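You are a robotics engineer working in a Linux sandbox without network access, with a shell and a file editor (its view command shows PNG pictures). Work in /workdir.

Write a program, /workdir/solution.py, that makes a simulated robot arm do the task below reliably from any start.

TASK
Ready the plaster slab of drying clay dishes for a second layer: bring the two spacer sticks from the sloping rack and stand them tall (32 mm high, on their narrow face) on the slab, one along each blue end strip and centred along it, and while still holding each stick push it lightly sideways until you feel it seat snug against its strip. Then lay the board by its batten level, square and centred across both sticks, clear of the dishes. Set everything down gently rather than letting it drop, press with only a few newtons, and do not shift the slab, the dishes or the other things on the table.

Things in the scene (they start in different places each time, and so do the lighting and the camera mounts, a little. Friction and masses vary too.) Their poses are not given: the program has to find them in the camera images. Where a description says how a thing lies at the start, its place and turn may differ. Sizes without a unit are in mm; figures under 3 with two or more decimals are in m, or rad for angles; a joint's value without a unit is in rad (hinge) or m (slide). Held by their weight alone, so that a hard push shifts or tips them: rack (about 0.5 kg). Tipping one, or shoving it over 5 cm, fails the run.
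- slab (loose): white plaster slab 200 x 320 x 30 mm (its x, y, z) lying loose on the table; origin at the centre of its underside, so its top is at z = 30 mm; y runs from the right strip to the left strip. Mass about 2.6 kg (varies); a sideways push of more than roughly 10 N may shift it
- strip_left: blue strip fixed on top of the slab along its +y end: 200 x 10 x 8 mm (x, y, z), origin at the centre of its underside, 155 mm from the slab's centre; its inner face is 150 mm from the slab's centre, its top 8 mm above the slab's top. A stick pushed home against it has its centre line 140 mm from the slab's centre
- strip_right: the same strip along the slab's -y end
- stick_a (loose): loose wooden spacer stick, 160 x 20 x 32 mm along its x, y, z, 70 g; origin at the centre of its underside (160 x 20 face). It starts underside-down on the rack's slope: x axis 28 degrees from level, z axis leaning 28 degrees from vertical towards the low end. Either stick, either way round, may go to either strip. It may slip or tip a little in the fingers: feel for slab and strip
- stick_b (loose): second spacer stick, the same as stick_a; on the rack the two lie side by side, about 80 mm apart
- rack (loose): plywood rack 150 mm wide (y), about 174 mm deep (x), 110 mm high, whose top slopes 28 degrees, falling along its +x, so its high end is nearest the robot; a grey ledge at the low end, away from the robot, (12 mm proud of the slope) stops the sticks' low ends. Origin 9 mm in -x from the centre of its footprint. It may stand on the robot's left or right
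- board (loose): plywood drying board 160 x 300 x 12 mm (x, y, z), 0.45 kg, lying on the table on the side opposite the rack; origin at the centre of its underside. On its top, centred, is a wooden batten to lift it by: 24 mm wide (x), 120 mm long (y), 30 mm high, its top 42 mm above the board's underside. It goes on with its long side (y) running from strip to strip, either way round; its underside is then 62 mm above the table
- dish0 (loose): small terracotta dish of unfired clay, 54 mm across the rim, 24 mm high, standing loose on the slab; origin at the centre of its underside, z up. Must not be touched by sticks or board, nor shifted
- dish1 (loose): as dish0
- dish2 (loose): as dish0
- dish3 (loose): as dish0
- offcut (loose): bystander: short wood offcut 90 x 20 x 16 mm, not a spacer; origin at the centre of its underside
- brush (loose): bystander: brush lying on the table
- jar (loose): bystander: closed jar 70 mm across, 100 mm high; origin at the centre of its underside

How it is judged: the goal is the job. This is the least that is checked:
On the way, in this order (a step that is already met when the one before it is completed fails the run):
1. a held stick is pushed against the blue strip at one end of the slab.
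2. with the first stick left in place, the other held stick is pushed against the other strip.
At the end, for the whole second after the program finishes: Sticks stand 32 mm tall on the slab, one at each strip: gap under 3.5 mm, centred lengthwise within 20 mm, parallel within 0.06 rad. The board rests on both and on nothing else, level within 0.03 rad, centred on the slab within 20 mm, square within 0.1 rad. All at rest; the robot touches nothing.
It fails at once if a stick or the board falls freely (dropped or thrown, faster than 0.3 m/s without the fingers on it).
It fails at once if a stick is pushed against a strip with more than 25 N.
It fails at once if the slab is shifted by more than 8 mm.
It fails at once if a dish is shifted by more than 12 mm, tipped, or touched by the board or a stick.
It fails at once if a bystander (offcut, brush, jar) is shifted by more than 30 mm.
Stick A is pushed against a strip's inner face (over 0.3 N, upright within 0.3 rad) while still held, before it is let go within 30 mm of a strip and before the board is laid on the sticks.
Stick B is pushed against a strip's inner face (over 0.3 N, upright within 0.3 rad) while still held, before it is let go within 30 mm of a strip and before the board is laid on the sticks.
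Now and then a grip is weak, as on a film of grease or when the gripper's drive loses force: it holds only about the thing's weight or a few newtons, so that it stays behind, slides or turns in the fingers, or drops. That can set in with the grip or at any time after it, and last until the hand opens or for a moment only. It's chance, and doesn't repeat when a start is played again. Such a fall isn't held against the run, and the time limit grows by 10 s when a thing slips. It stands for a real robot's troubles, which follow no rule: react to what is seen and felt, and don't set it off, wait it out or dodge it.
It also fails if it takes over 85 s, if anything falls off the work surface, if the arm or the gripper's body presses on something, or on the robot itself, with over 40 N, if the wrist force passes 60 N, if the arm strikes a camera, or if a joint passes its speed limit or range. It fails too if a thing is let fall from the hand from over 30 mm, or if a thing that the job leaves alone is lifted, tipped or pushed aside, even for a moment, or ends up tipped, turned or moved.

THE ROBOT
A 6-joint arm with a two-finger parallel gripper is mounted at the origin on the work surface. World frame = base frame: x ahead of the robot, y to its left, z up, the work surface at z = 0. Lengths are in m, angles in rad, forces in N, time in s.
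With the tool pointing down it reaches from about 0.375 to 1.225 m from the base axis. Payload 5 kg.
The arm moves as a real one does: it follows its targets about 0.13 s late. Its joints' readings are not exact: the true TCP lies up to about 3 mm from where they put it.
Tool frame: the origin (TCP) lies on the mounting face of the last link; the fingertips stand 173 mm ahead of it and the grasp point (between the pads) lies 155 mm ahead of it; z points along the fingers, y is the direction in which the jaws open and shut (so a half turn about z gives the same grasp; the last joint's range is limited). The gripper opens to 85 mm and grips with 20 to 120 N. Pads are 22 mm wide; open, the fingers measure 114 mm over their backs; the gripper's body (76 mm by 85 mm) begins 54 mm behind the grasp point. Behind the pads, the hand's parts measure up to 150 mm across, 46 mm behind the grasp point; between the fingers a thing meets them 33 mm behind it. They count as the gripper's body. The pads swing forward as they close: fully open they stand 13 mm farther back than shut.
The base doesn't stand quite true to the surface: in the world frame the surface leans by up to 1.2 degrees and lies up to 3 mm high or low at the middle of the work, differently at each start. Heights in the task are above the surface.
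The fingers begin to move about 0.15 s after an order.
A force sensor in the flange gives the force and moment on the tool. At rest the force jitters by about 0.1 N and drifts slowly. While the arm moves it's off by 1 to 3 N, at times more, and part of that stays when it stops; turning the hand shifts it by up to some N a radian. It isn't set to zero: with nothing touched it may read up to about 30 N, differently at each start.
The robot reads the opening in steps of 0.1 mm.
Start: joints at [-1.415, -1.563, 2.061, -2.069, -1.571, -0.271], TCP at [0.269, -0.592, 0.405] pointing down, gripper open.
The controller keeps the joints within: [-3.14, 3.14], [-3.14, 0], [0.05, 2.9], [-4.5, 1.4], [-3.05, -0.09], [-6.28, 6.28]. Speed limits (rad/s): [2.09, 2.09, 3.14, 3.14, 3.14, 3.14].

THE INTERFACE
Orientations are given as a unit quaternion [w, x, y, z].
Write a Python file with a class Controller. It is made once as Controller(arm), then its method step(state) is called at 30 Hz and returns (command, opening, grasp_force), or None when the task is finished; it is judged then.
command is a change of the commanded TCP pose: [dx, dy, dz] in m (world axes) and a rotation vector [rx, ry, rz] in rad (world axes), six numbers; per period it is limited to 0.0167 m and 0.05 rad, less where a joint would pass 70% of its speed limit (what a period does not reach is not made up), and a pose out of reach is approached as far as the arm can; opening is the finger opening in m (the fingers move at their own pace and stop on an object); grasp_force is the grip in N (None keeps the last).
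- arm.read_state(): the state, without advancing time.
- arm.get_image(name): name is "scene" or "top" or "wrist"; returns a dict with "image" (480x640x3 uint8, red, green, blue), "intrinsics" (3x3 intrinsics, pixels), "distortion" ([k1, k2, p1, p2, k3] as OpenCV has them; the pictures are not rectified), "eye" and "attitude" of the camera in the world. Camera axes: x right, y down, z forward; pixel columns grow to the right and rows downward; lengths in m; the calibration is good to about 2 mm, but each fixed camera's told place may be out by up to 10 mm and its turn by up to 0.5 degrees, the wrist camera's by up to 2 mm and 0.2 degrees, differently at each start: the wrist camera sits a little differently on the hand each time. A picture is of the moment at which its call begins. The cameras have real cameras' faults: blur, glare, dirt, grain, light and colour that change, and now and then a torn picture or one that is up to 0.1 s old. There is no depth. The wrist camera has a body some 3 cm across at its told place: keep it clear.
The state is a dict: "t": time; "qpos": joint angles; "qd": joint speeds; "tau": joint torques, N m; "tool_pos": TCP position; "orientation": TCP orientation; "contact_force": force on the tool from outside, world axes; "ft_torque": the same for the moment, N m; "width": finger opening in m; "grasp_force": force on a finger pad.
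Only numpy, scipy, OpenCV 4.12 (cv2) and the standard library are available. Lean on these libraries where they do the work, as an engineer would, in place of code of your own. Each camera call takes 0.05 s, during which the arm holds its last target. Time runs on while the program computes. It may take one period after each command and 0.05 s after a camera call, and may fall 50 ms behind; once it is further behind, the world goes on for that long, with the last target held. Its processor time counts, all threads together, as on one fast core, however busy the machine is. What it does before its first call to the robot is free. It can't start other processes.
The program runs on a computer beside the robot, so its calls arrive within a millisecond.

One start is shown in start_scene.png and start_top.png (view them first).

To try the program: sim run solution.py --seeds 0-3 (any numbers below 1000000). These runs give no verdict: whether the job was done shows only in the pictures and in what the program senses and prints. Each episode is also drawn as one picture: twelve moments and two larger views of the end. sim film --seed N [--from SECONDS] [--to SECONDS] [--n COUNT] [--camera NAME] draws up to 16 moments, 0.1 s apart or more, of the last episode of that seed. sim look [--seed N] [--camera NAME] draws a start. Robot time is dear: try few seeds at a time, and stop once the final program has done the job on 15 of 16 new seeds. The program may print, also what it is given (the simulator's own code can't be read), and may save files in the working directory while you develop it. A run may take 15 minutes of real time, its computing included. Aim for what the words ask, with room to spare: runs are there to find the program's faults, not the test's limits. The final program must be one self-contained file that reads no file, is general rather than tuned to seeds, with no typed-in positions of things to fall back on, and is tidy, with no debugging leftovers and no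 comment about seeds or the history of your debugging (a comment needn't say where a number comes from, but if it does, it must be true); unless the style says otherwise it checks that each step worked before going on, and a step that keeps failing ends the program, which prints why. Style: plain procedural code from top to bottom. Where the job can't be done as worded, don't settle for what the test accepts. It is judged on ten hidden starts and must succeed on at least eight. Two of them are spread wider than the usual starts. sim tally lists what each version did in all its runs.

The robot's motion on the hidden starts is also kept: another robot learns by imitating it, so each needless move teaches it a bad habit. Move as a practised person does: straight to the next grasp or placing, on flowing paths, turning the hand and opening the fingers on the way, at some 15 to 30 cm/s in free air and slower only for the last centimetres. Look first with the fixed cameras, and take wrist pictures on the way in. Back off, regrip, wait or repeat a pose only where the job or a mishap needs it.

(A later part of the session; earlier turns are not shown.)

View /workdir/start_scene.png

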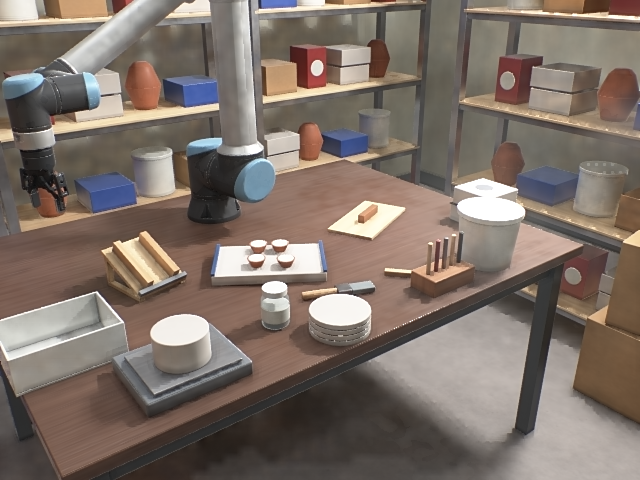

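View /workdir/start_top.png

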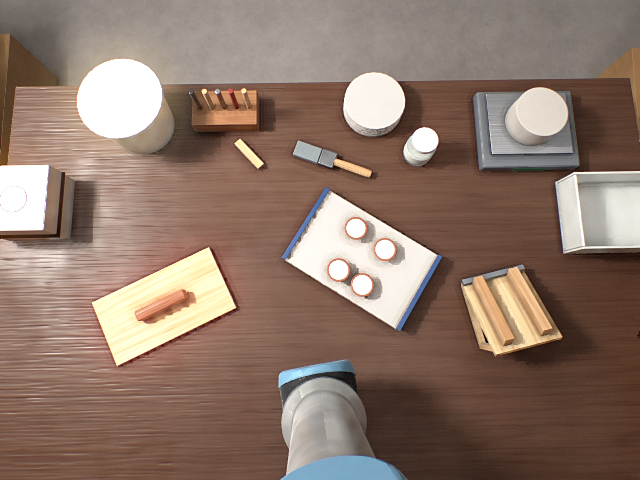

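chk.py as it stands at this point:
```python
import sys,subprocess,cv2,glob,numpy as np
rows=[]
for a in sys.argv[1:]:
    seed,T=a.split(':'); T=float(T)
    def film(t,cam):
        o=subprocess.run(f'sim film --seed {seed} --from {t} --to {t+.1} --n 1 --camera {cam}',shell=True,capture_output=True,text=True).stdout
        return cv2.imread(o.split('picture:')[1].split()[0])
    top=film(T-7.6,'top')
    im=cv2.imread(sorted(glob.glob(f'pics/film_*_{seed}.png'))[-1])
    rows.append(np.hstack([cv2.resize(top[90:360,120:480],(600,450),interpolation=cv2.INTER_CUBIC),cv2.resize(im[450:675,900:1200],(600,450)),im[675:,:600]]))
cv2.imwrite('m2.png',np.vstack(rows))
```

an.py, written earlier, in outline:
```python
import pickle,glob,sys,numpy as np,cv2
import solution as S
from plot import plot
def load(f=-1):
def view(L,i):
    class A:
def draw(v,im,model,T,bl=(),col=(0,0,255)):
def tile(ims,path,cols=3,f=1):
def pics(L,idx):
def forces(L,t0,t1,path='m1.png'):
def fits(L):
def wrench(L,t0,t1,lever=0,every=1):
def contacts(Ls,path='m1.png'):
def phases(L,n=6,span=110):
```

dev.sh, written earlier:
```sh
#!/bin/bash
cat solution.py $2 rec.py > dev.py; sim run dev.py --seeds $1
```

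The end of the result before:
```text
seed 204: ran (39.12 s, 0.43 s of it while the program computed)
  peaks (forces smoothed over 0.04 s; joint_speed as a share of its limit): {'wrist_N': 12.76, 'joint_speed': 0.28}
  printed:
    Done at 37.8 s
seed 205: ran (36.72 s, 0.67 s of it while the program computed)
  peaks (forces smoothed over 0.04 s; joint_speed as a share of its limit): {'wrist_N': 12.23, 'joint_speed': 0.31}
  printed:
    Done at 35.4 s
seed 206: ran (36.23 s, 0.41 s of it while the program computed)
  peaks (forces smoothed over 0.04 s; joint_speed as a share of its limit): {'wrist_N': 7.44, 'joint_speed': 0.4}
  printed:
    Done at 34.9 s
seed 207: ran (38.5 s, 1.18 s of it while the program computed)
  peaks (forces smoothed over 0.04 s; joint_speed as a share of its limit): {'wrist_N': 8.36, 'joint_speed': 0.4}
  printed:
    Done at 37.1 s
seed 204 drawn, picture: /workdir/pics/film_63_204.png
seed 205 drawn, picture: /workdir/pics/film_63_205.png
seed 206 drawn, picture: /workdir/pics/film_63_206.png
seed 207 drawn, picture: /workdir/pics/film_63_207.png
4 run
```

```bash
cd /workdir && python3 chk.py 204:37.8 205:35.4 206:34.9 207:37.1; ./dev.sh 200 && python3 - <<'E'
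from an import *
L=load(-1); forces(L,0,90)
E
```

View /workdir/m2.png

View /workdir/m1.png

```text
seed 200: ran (38.43 s, 0.91 s of it while the program computed)
  peaks (forces smoothed over 0.04 s; joint_speed as a share of its limit): {'wrist_N': 13.4, 'joint_speed': 0.28}
  printed:
    log /workdir/logs/run_1799218020.0966.pkl
    Done at 37.1 s
seed 200 drawn, picture: /workdir/pics/film_64_200.png
1 run
```

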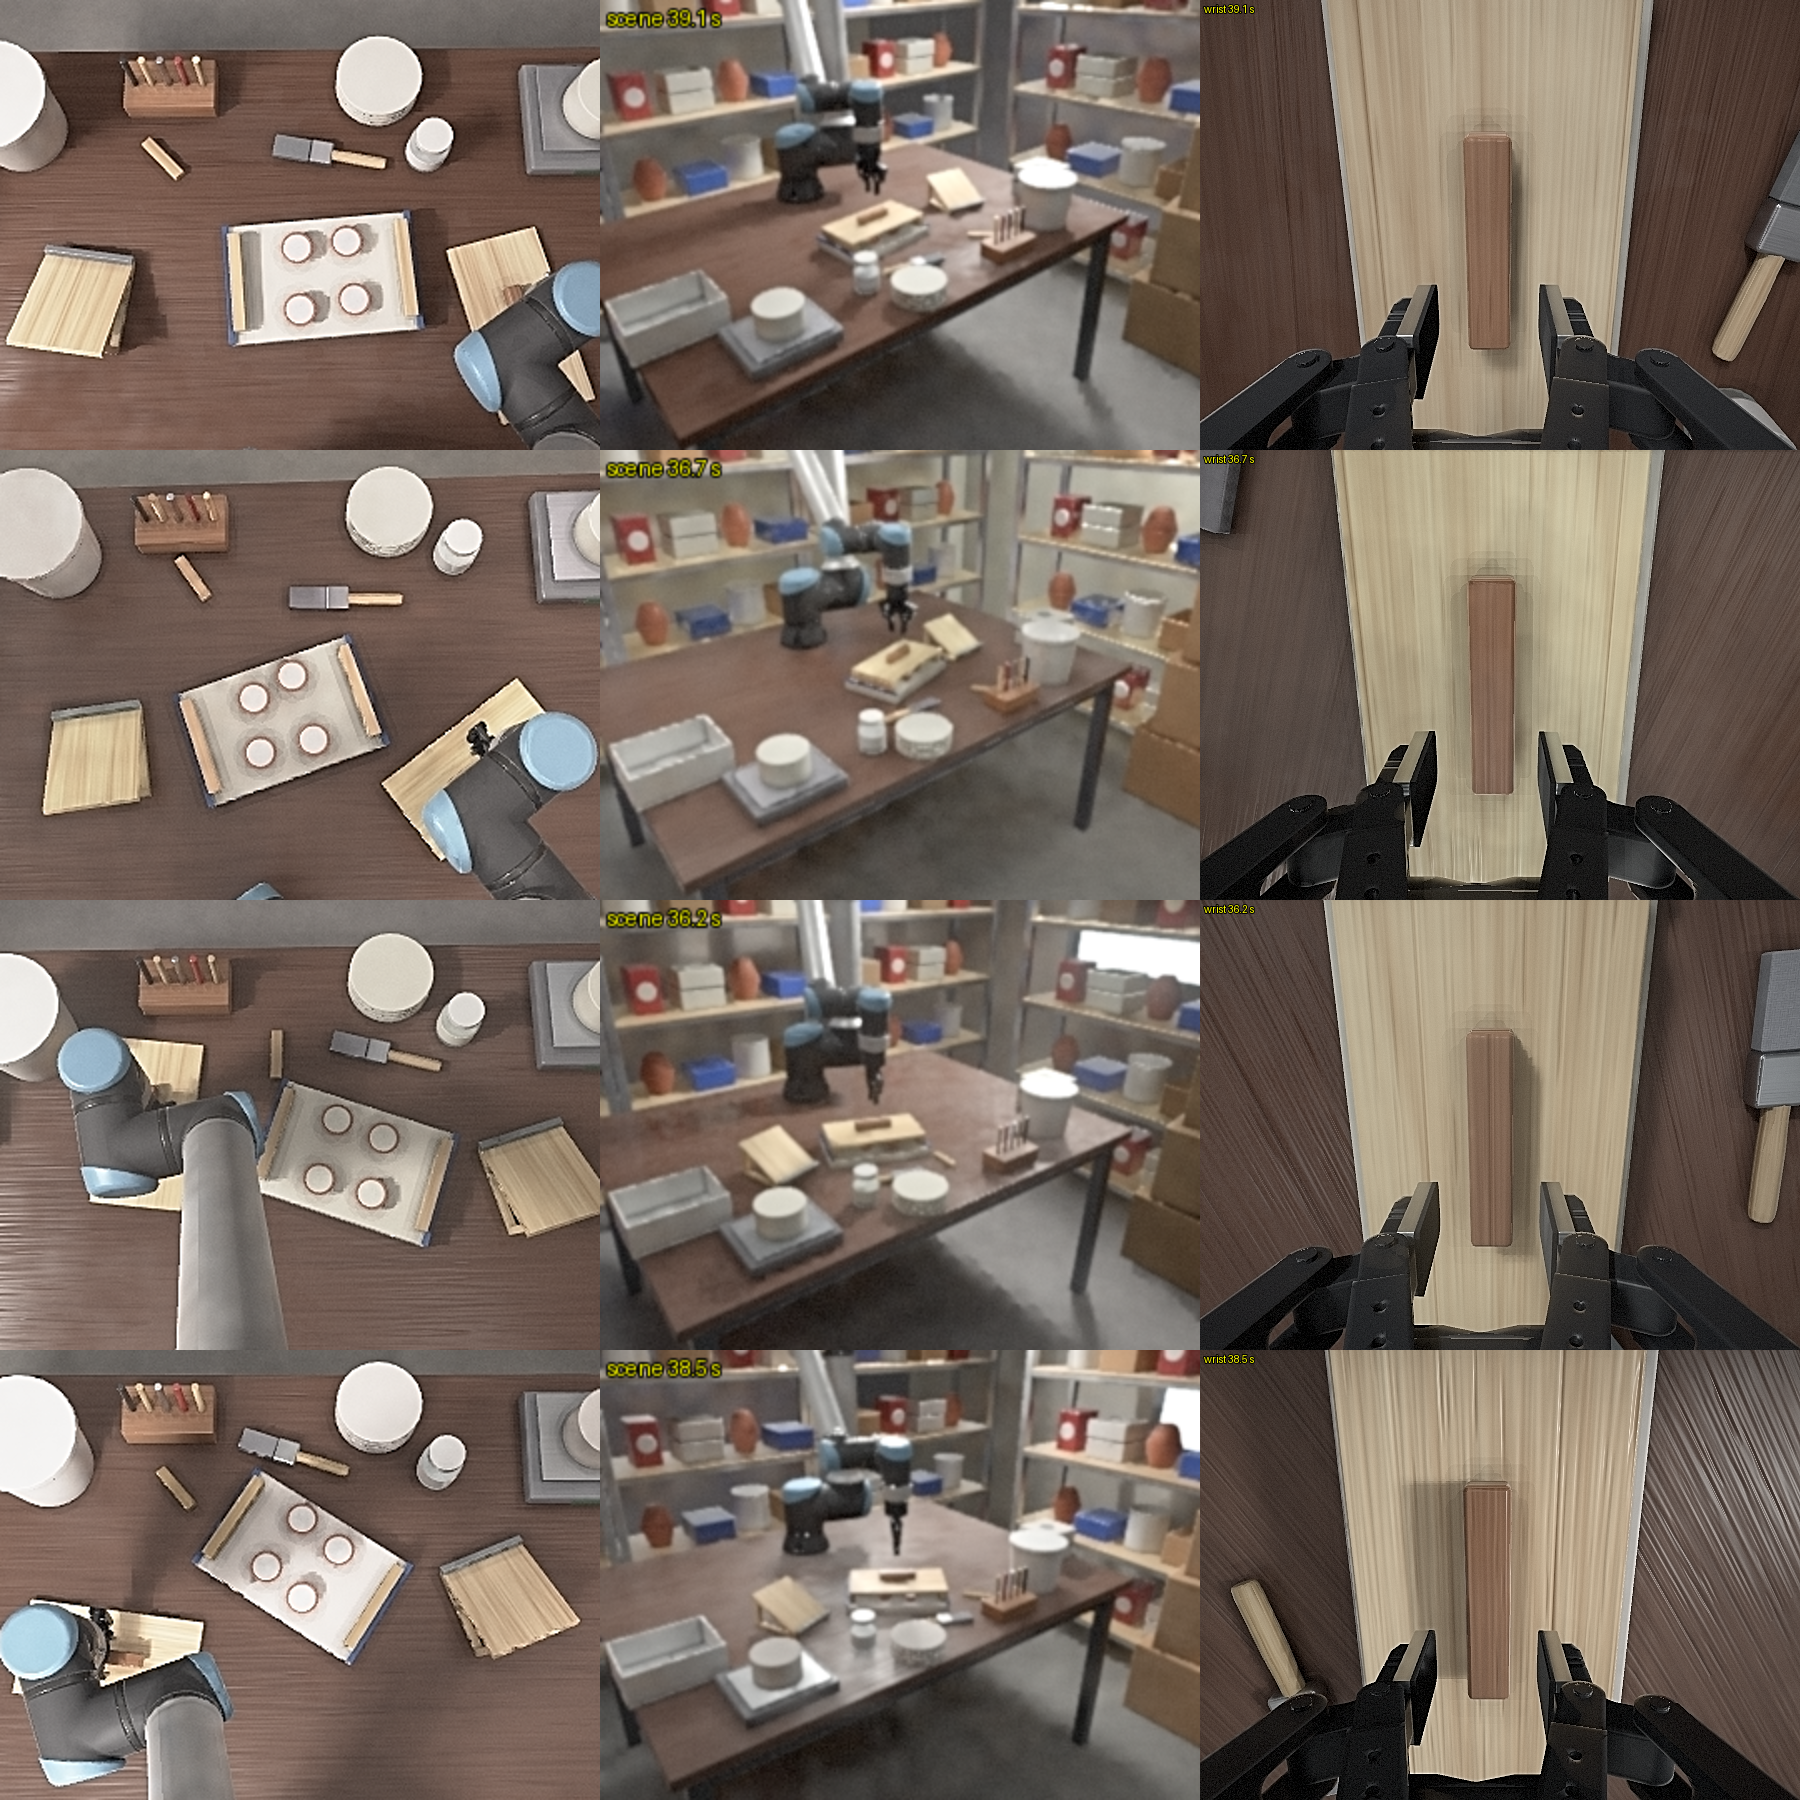

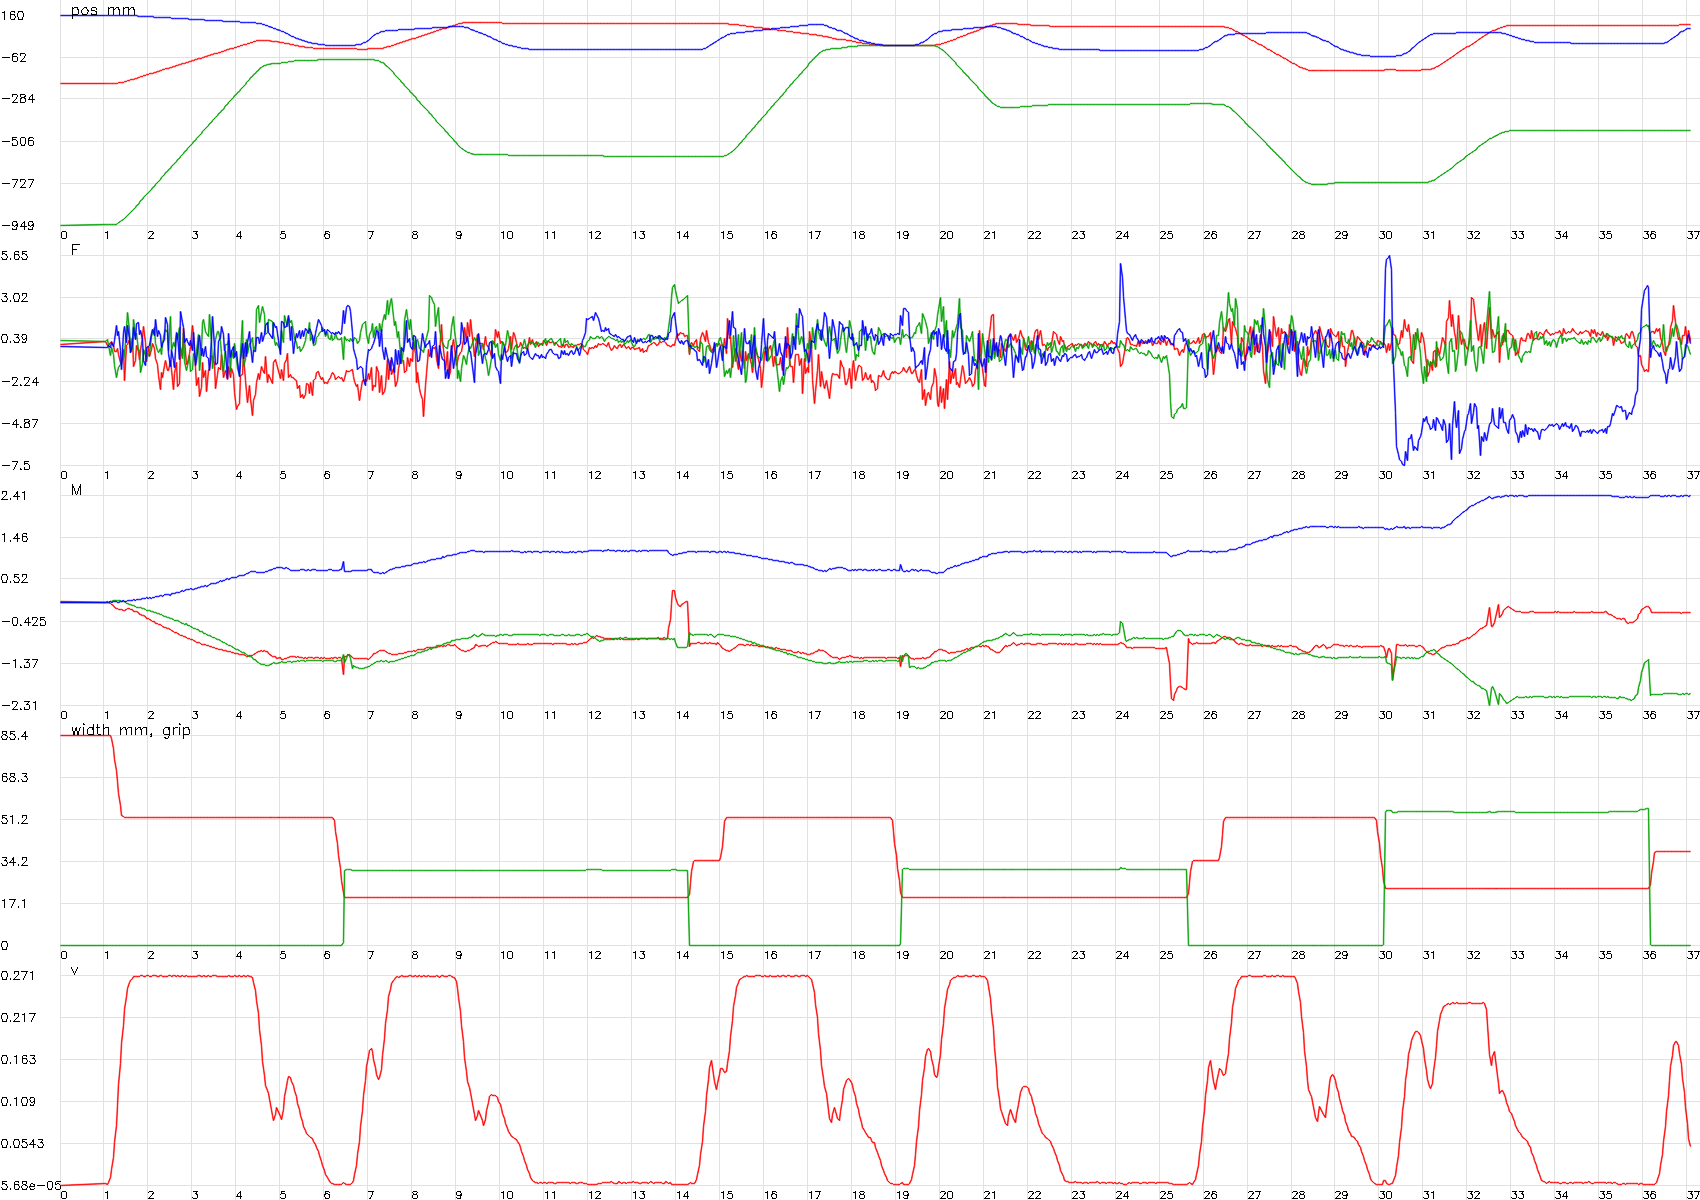

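```bash
cd /workdir && sim run solution.py --seeds 208-211
```

```text
seed 208: ran (42.18 s, 0.77 s of it while the program computed)
  peaks (forces smoothed over 0.04 s; joint_speed as a share of its limit): {'wrist_N': 11.94, 'joint_speed': 0.25}
  printed:
    17.9 s: the grip went weak; gripping again
    Done at 40.8 s
seed 209: ran (39.07 s, 0.92 s of it while the program computed)
  peaks (forces smoothed over 0.04 s; joint_speed as a share of its limit): {'wrist_N': 10.98, 'joint_speed': 0.31}
  printed:
    Done at 37.7 s
seed 210: ran (45.51 s, 0.56 s of it while the program computed)
  peaks (forces smoothed over 0.04 s; joint_speed as a share of its limit): {'wrist_N': 8.7, 'joint_speed': 0.22}
  printed:
    19.1 s: the grip went weak; gripping again
    Done at 44.2 s
seed 211: ran (38.82 s, 0.7 s of it while the program computed)
  peaks (forces smoothed over 0.04 s; joint_speed as a share of its limit): {'wrist_N': 12.33, 'joint_speed': 0.32}
  printed:
    Done at 37.5 s
seed 208 drawn, picture: /workdir/pics/film_68_208.png
seed 209 drawn, picture: /workdir/pics/film_68_209.png
seed 210 drawn, picture: /workdir/pics/film_68_210.png
seed 211 drawn, picture: /workdir/pics/film_68_211.png
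4 run
```

```bash
cd /workdir && python3 chk.py 208:40.8 209:37.7 210:44.2 211:37.5; sim run solution.py --seeds 212-215
```

View /workdir/m2.png

```text
seed 212: ran (38.12 s, 0.8 s of it while the program computed)
  peaks (forces smoothed over 0.04 s; joint_speed as a share of its limit): {'wrist_N': 10.99, 'joint_speed': 0.26}
  printed:
    5.3 s: the grip went weak; gripping again
    Done at 36.8 s
seed 213: ran (37.6 s, 0.95 s of it while the program computed)
  peaks (forces smoothed over 0.04 s; joint_speed as a share of its limit): {'wrist_N': 11.17, 'joint_speed': 0.44}
  printed:
    Done at 36.2 s
seed 214: ran (37.0 s, 0.72 s of it while the program computed)
  peaks (forces smoothed over 0.04 s; joint_speed as a share of its limit): {'wrist_N': 9.0, 'joint_speed': 0.28}
  printed:
    Done at 35.6 s
seed 215: ran (49.03 s, 0.98 s of it while the program computed)
  peaks (forces smoothed over 0.04 s; joint_speed as a share of its limit): {'wrist_N': 7.62, 'joint_speed': 0.33}
  printed:
    Done at 47.7 s
seed 212 drawn, picture: /workdir/pics/film_72_212.png
seed 213 drawn, picture: /workdir/pics/film_72_213.png
seed 214 drawn, picture: /workdir/pics/film_72_214.png
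seed 215 drawn, picture: /workdir/pics/film_72_215.png
4 run
```

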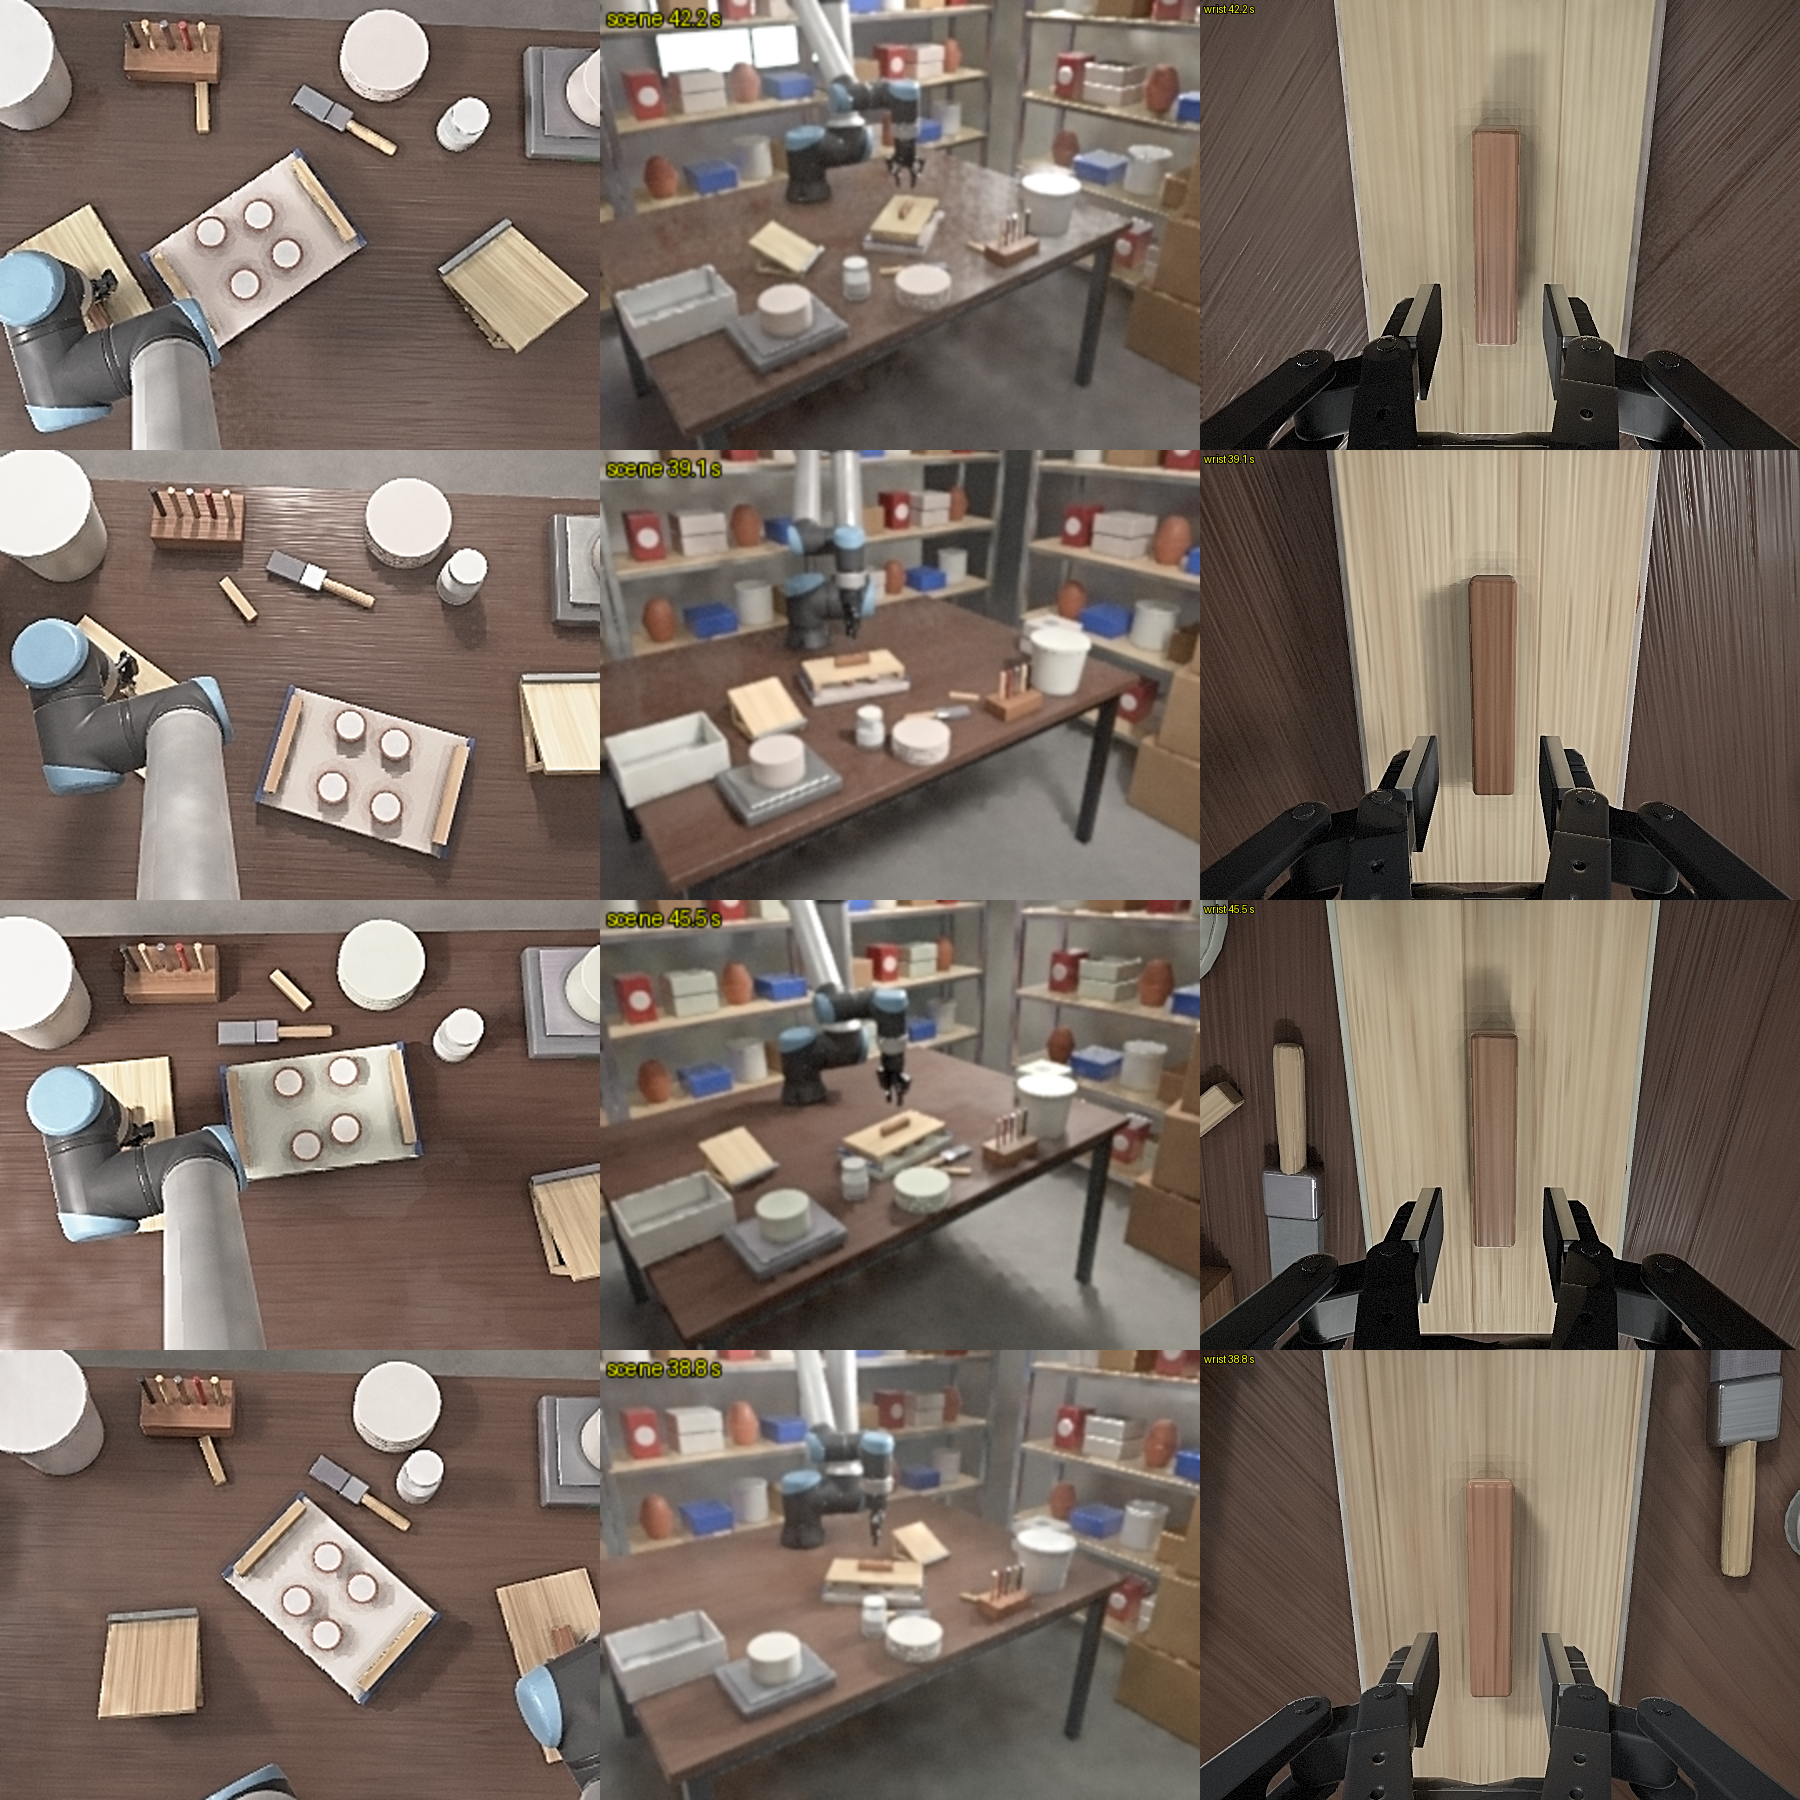

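```bash
cd /workdir && python3 chk.py 212:36.8 213:36.2 214:35.6 215:45; sim film --seed 215 --from 2 --to 47 --n 16 --camera wrist | sed 's/picture: //' | xargs -I{} cp {} m1.png; sim tally | tail -4
```

View /workdir/m2.png

View /workdir/m1.png

```text
version 19, dev_15.py: 1 runs, on seeds 15; peak wrist force 17 N, highest fall 0 mm, largest shift of a thing to be left alone 0 mm
version 20, dev_16.py: 1 runs, on seeds 16; peak wrist force 10 N, highest fall 0 mm, largest shift of a thing to be left alone 0 mm
version 21, solution.py as it stands: 16 runs, on seeds 200-215; peak wrist force 13 N, highest fall 0 mm, largest shift of a thing to be left alone 0 mm
version 22, dev.py: 1 runs, on seeds 200; peak wrist force 13 N, highest fall 0 mm, largest shift of a thing to be left alone 0 mm
```

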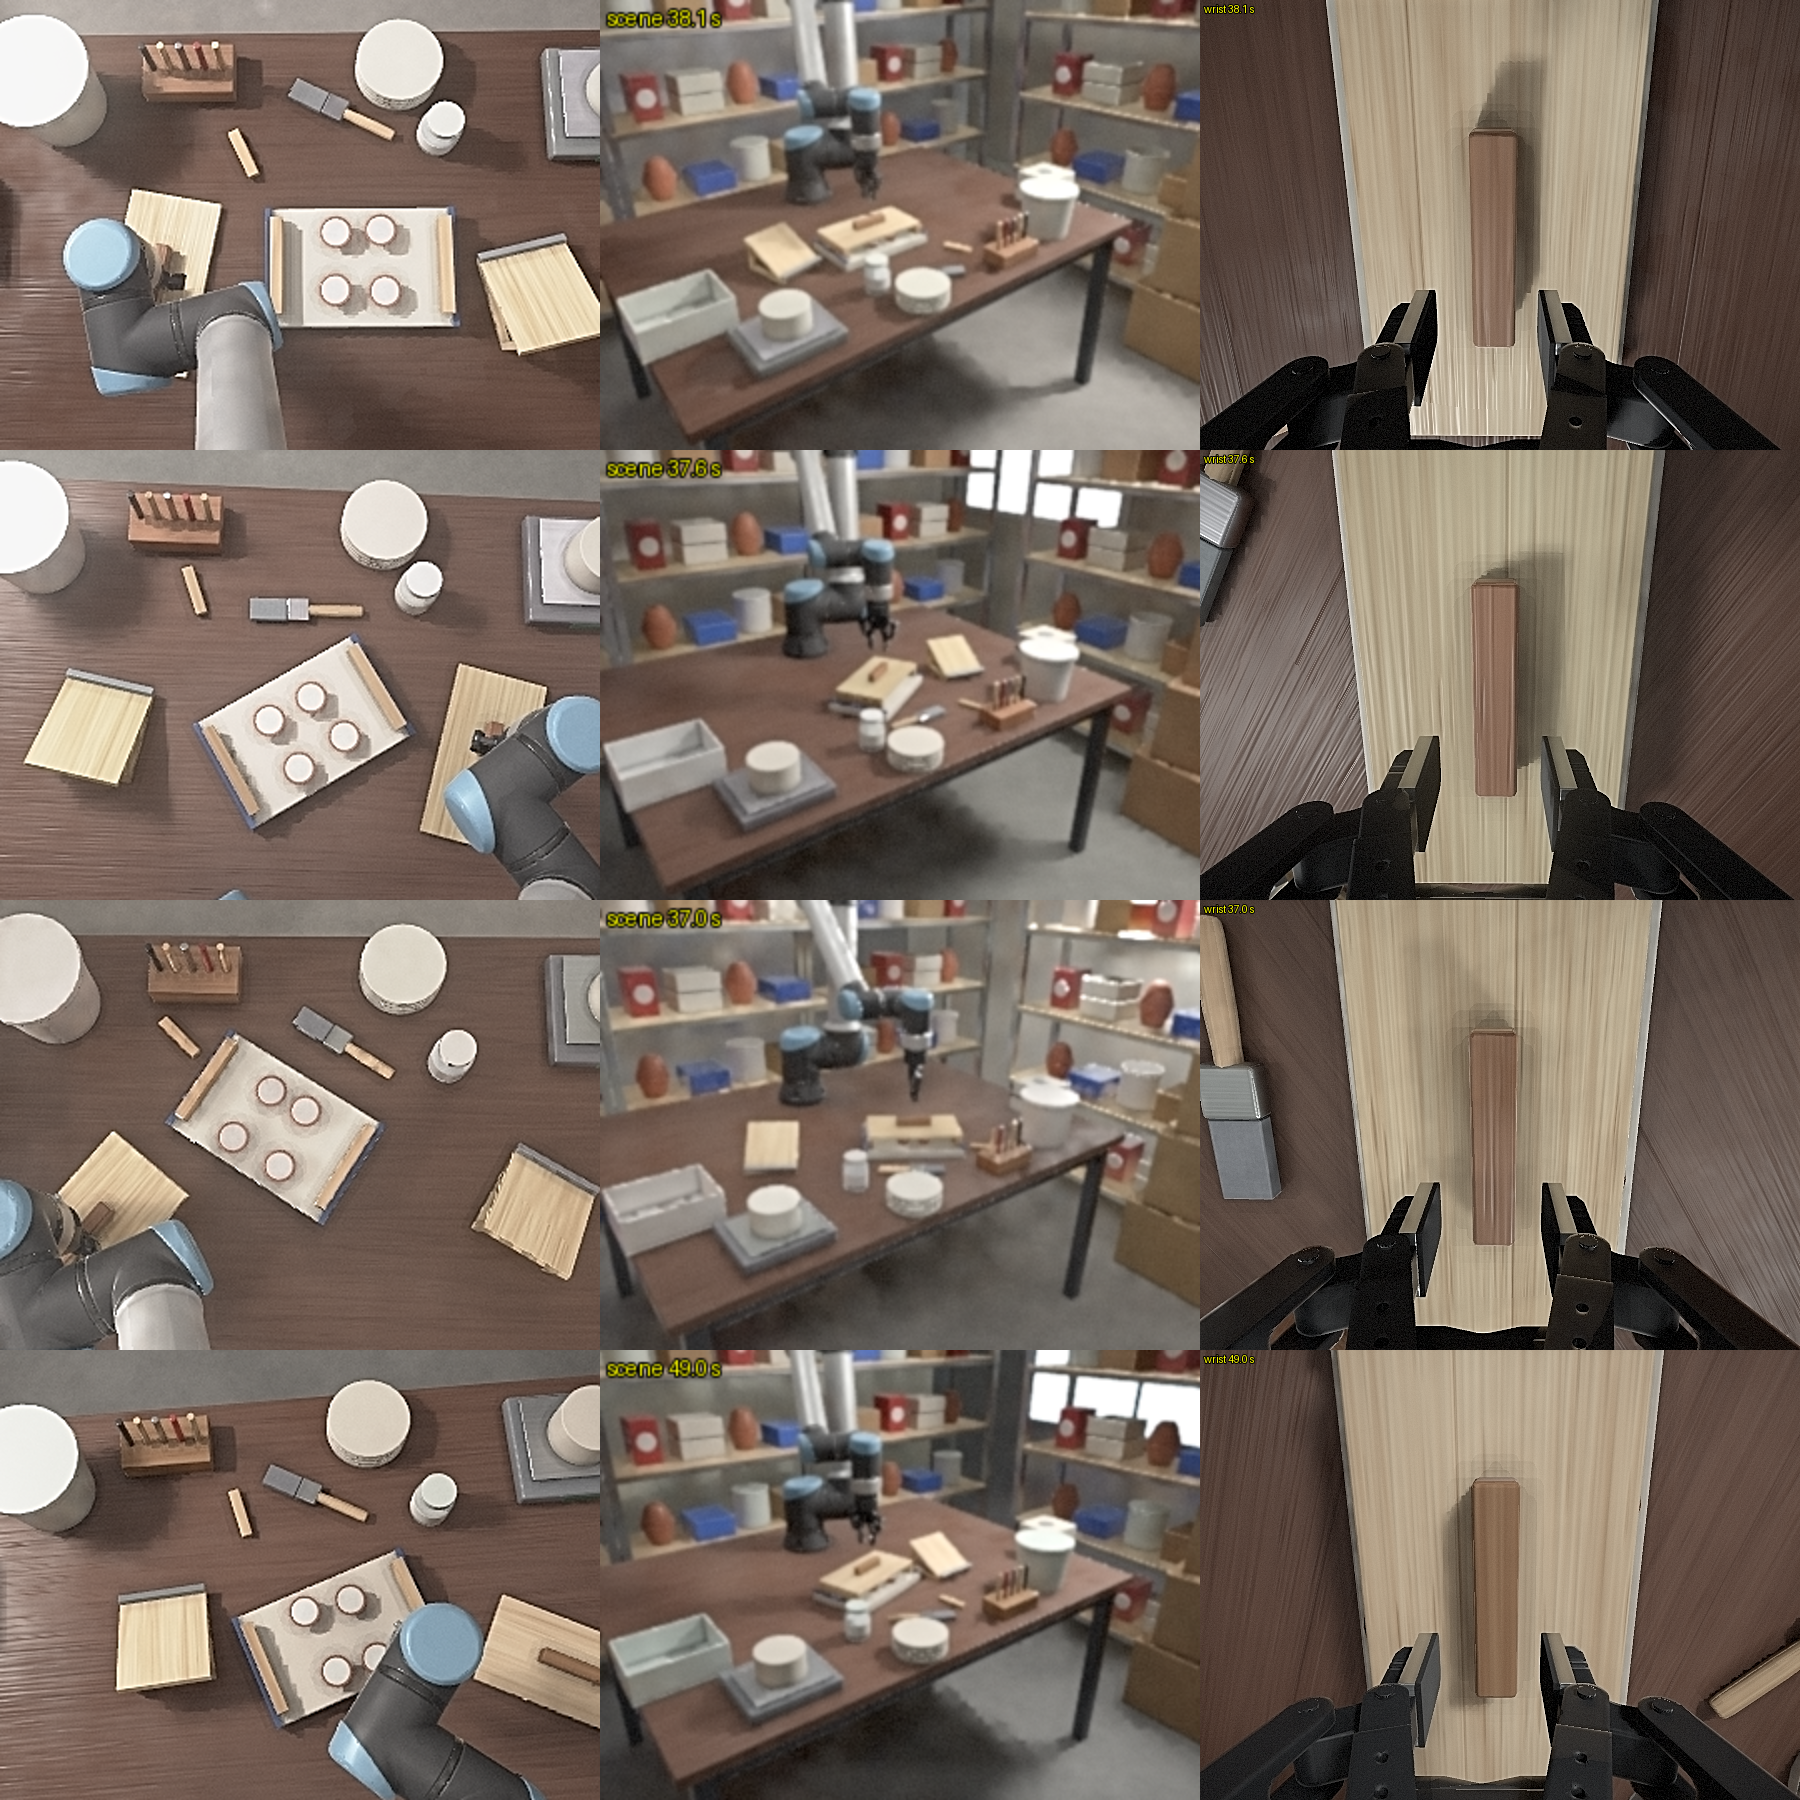

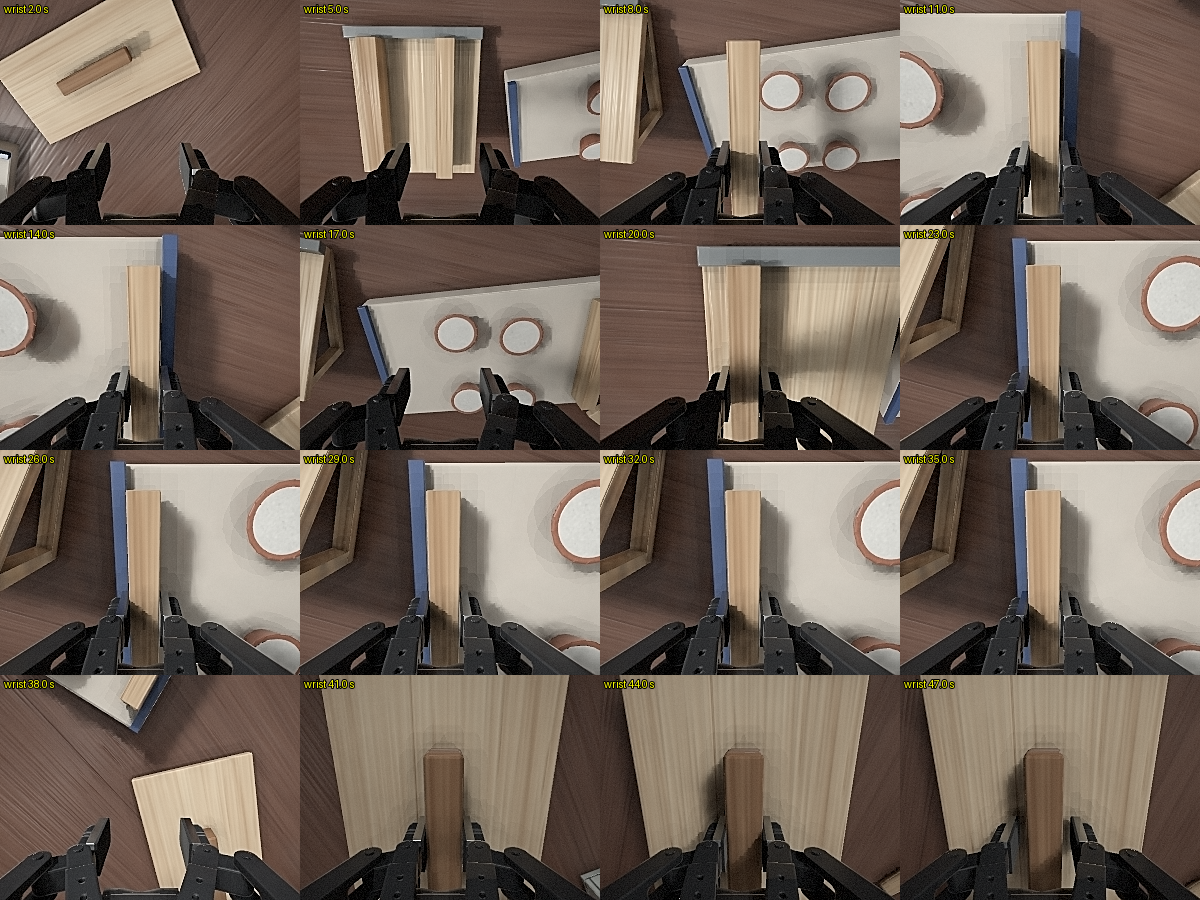

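```bash
cd /workdir && sim tally | tail -14 | cut -c1-150; python3 - <<'E'
from an import *
import glob
for f in sorted(glob.glob('logs/run_*'))[-13:]:
    L=load(f); st=[s for s,c in L['step']]; g=np.array([s['grasp_force'] for s in st])
    print(f[-12:],round(st[-1]['t'],1),'board confirmed' if L['fit'][-1][1]=='BOARD' else 'not finished',[round(st[i]['t'],1) for i in range(1,len(st)) if g[i-1]>10>=g[i]])
E
```

```text
versions 1-10: 41 runs
version 11, dev_5.py: 1 runs, on seeds 5; peak wrist force 4 N, highest fall 76 mm, largest shift of a thing to be left alone 3 mm
version 12, dev_12.py: 1 runs, on seeds 12; peak wrist force 12 N, highest fall 76 mm, largest shift of a thing to be left alone 3 mm
version 13, dev_5.py: 2 runs, on seeds 5; peak wrist force 18 N, highest fall 87 mm, largest shift of a thing to be left alone 0 mm
version 14, dev_5.py: 1 runs, on seeds 5; peak wrist force 11 N, highest fall 76 mm, largest shift of a thing to be left alone 0 mm
version 15, dev_13.py: 1 runs, on seeds 13; peak wrist force 14 N, highest fall 76 mm, largest shift of a thing to be left alone 0 mm
version 16, solution.py: 4 runs, on seeds 100-103; peak wrist force 19 N, highest fall 0 mm, largest shift of a thing to be left alone 0 mm
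version 17, dev.py: 1 runs, on seeds 101; peak wrist force 9 N, highest fall 0 mm, largest shift of a thing to be left alone 0 mm
version 18, dev_14.py: 1 runs, on seeds 14; peak wrist force 12 N, highest fall 2 mm, largest shift of a thing to be left alone 0 mm
version 19, dev_15.py: 1 runs, on seeds 15; peak wrist force 17 N, highest fall 0 mm, largest shift of a thing to be left alone 0 mm
version 20, dev_16.py: 1 runs, on seeds 16; peak wrist force 10 N, highest fall 0 mm, largest shift of a thing to be left alone 0 mm
version 21, solution.py as it stands: 16 runs, on seeds 200-215; peak wrist force 13 N, highest fall 0 mm, largest shift of a thing to be left alone 0
version 22, dev.py: 1 runs, on seeds 200; peak wrist force 13 N, highest fall 0 mm, largest shift of a thing to be left alone 0 mm
363.3574.pkl 41.8 board confirmed [6.5, 19.0, 30.4, 40.9]
412.1544.pkl 23.6 not finished [6.5, 14.8, 19.6]
490.5829.pkl 30.1 not finished [8.0, 23.6]
528.8036.pkl 23.8 not finished [5.9]
648.7441.pkl 40.2 board confirmed [7.1, 17.1, 28.3, 39.3]
705.9763.pkl 61.9 not finished [8.0, 26.8, 42.1, 45.8, 58.1]
919.2524.pkl 84.0 board confirmed [7.6, 29.0, 45.9, 60.5, 72.3, 83.1]
045.2539.pkl 42.9 board confirmed [12.6, 24.9, 30.6, 42.0]
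416.2043.pkl 36.0 board confirmed [12.9, 24.4, 35.1]
502.9563.pkl 40.9 board confirmed [12.2, 14.7, 19.7, 29.3, 40.0]
572.4463.pkl 51.2 board confirmed [11.0, 27.3, 32.9, 33.5, 40.6, 50.3]
759.9989.pkl 39.9 board confirmed [9.5, 22.6, 39.0]
020.0966.pkl 37.1 board confirmed [14.3, 25.7, 36.2]
```

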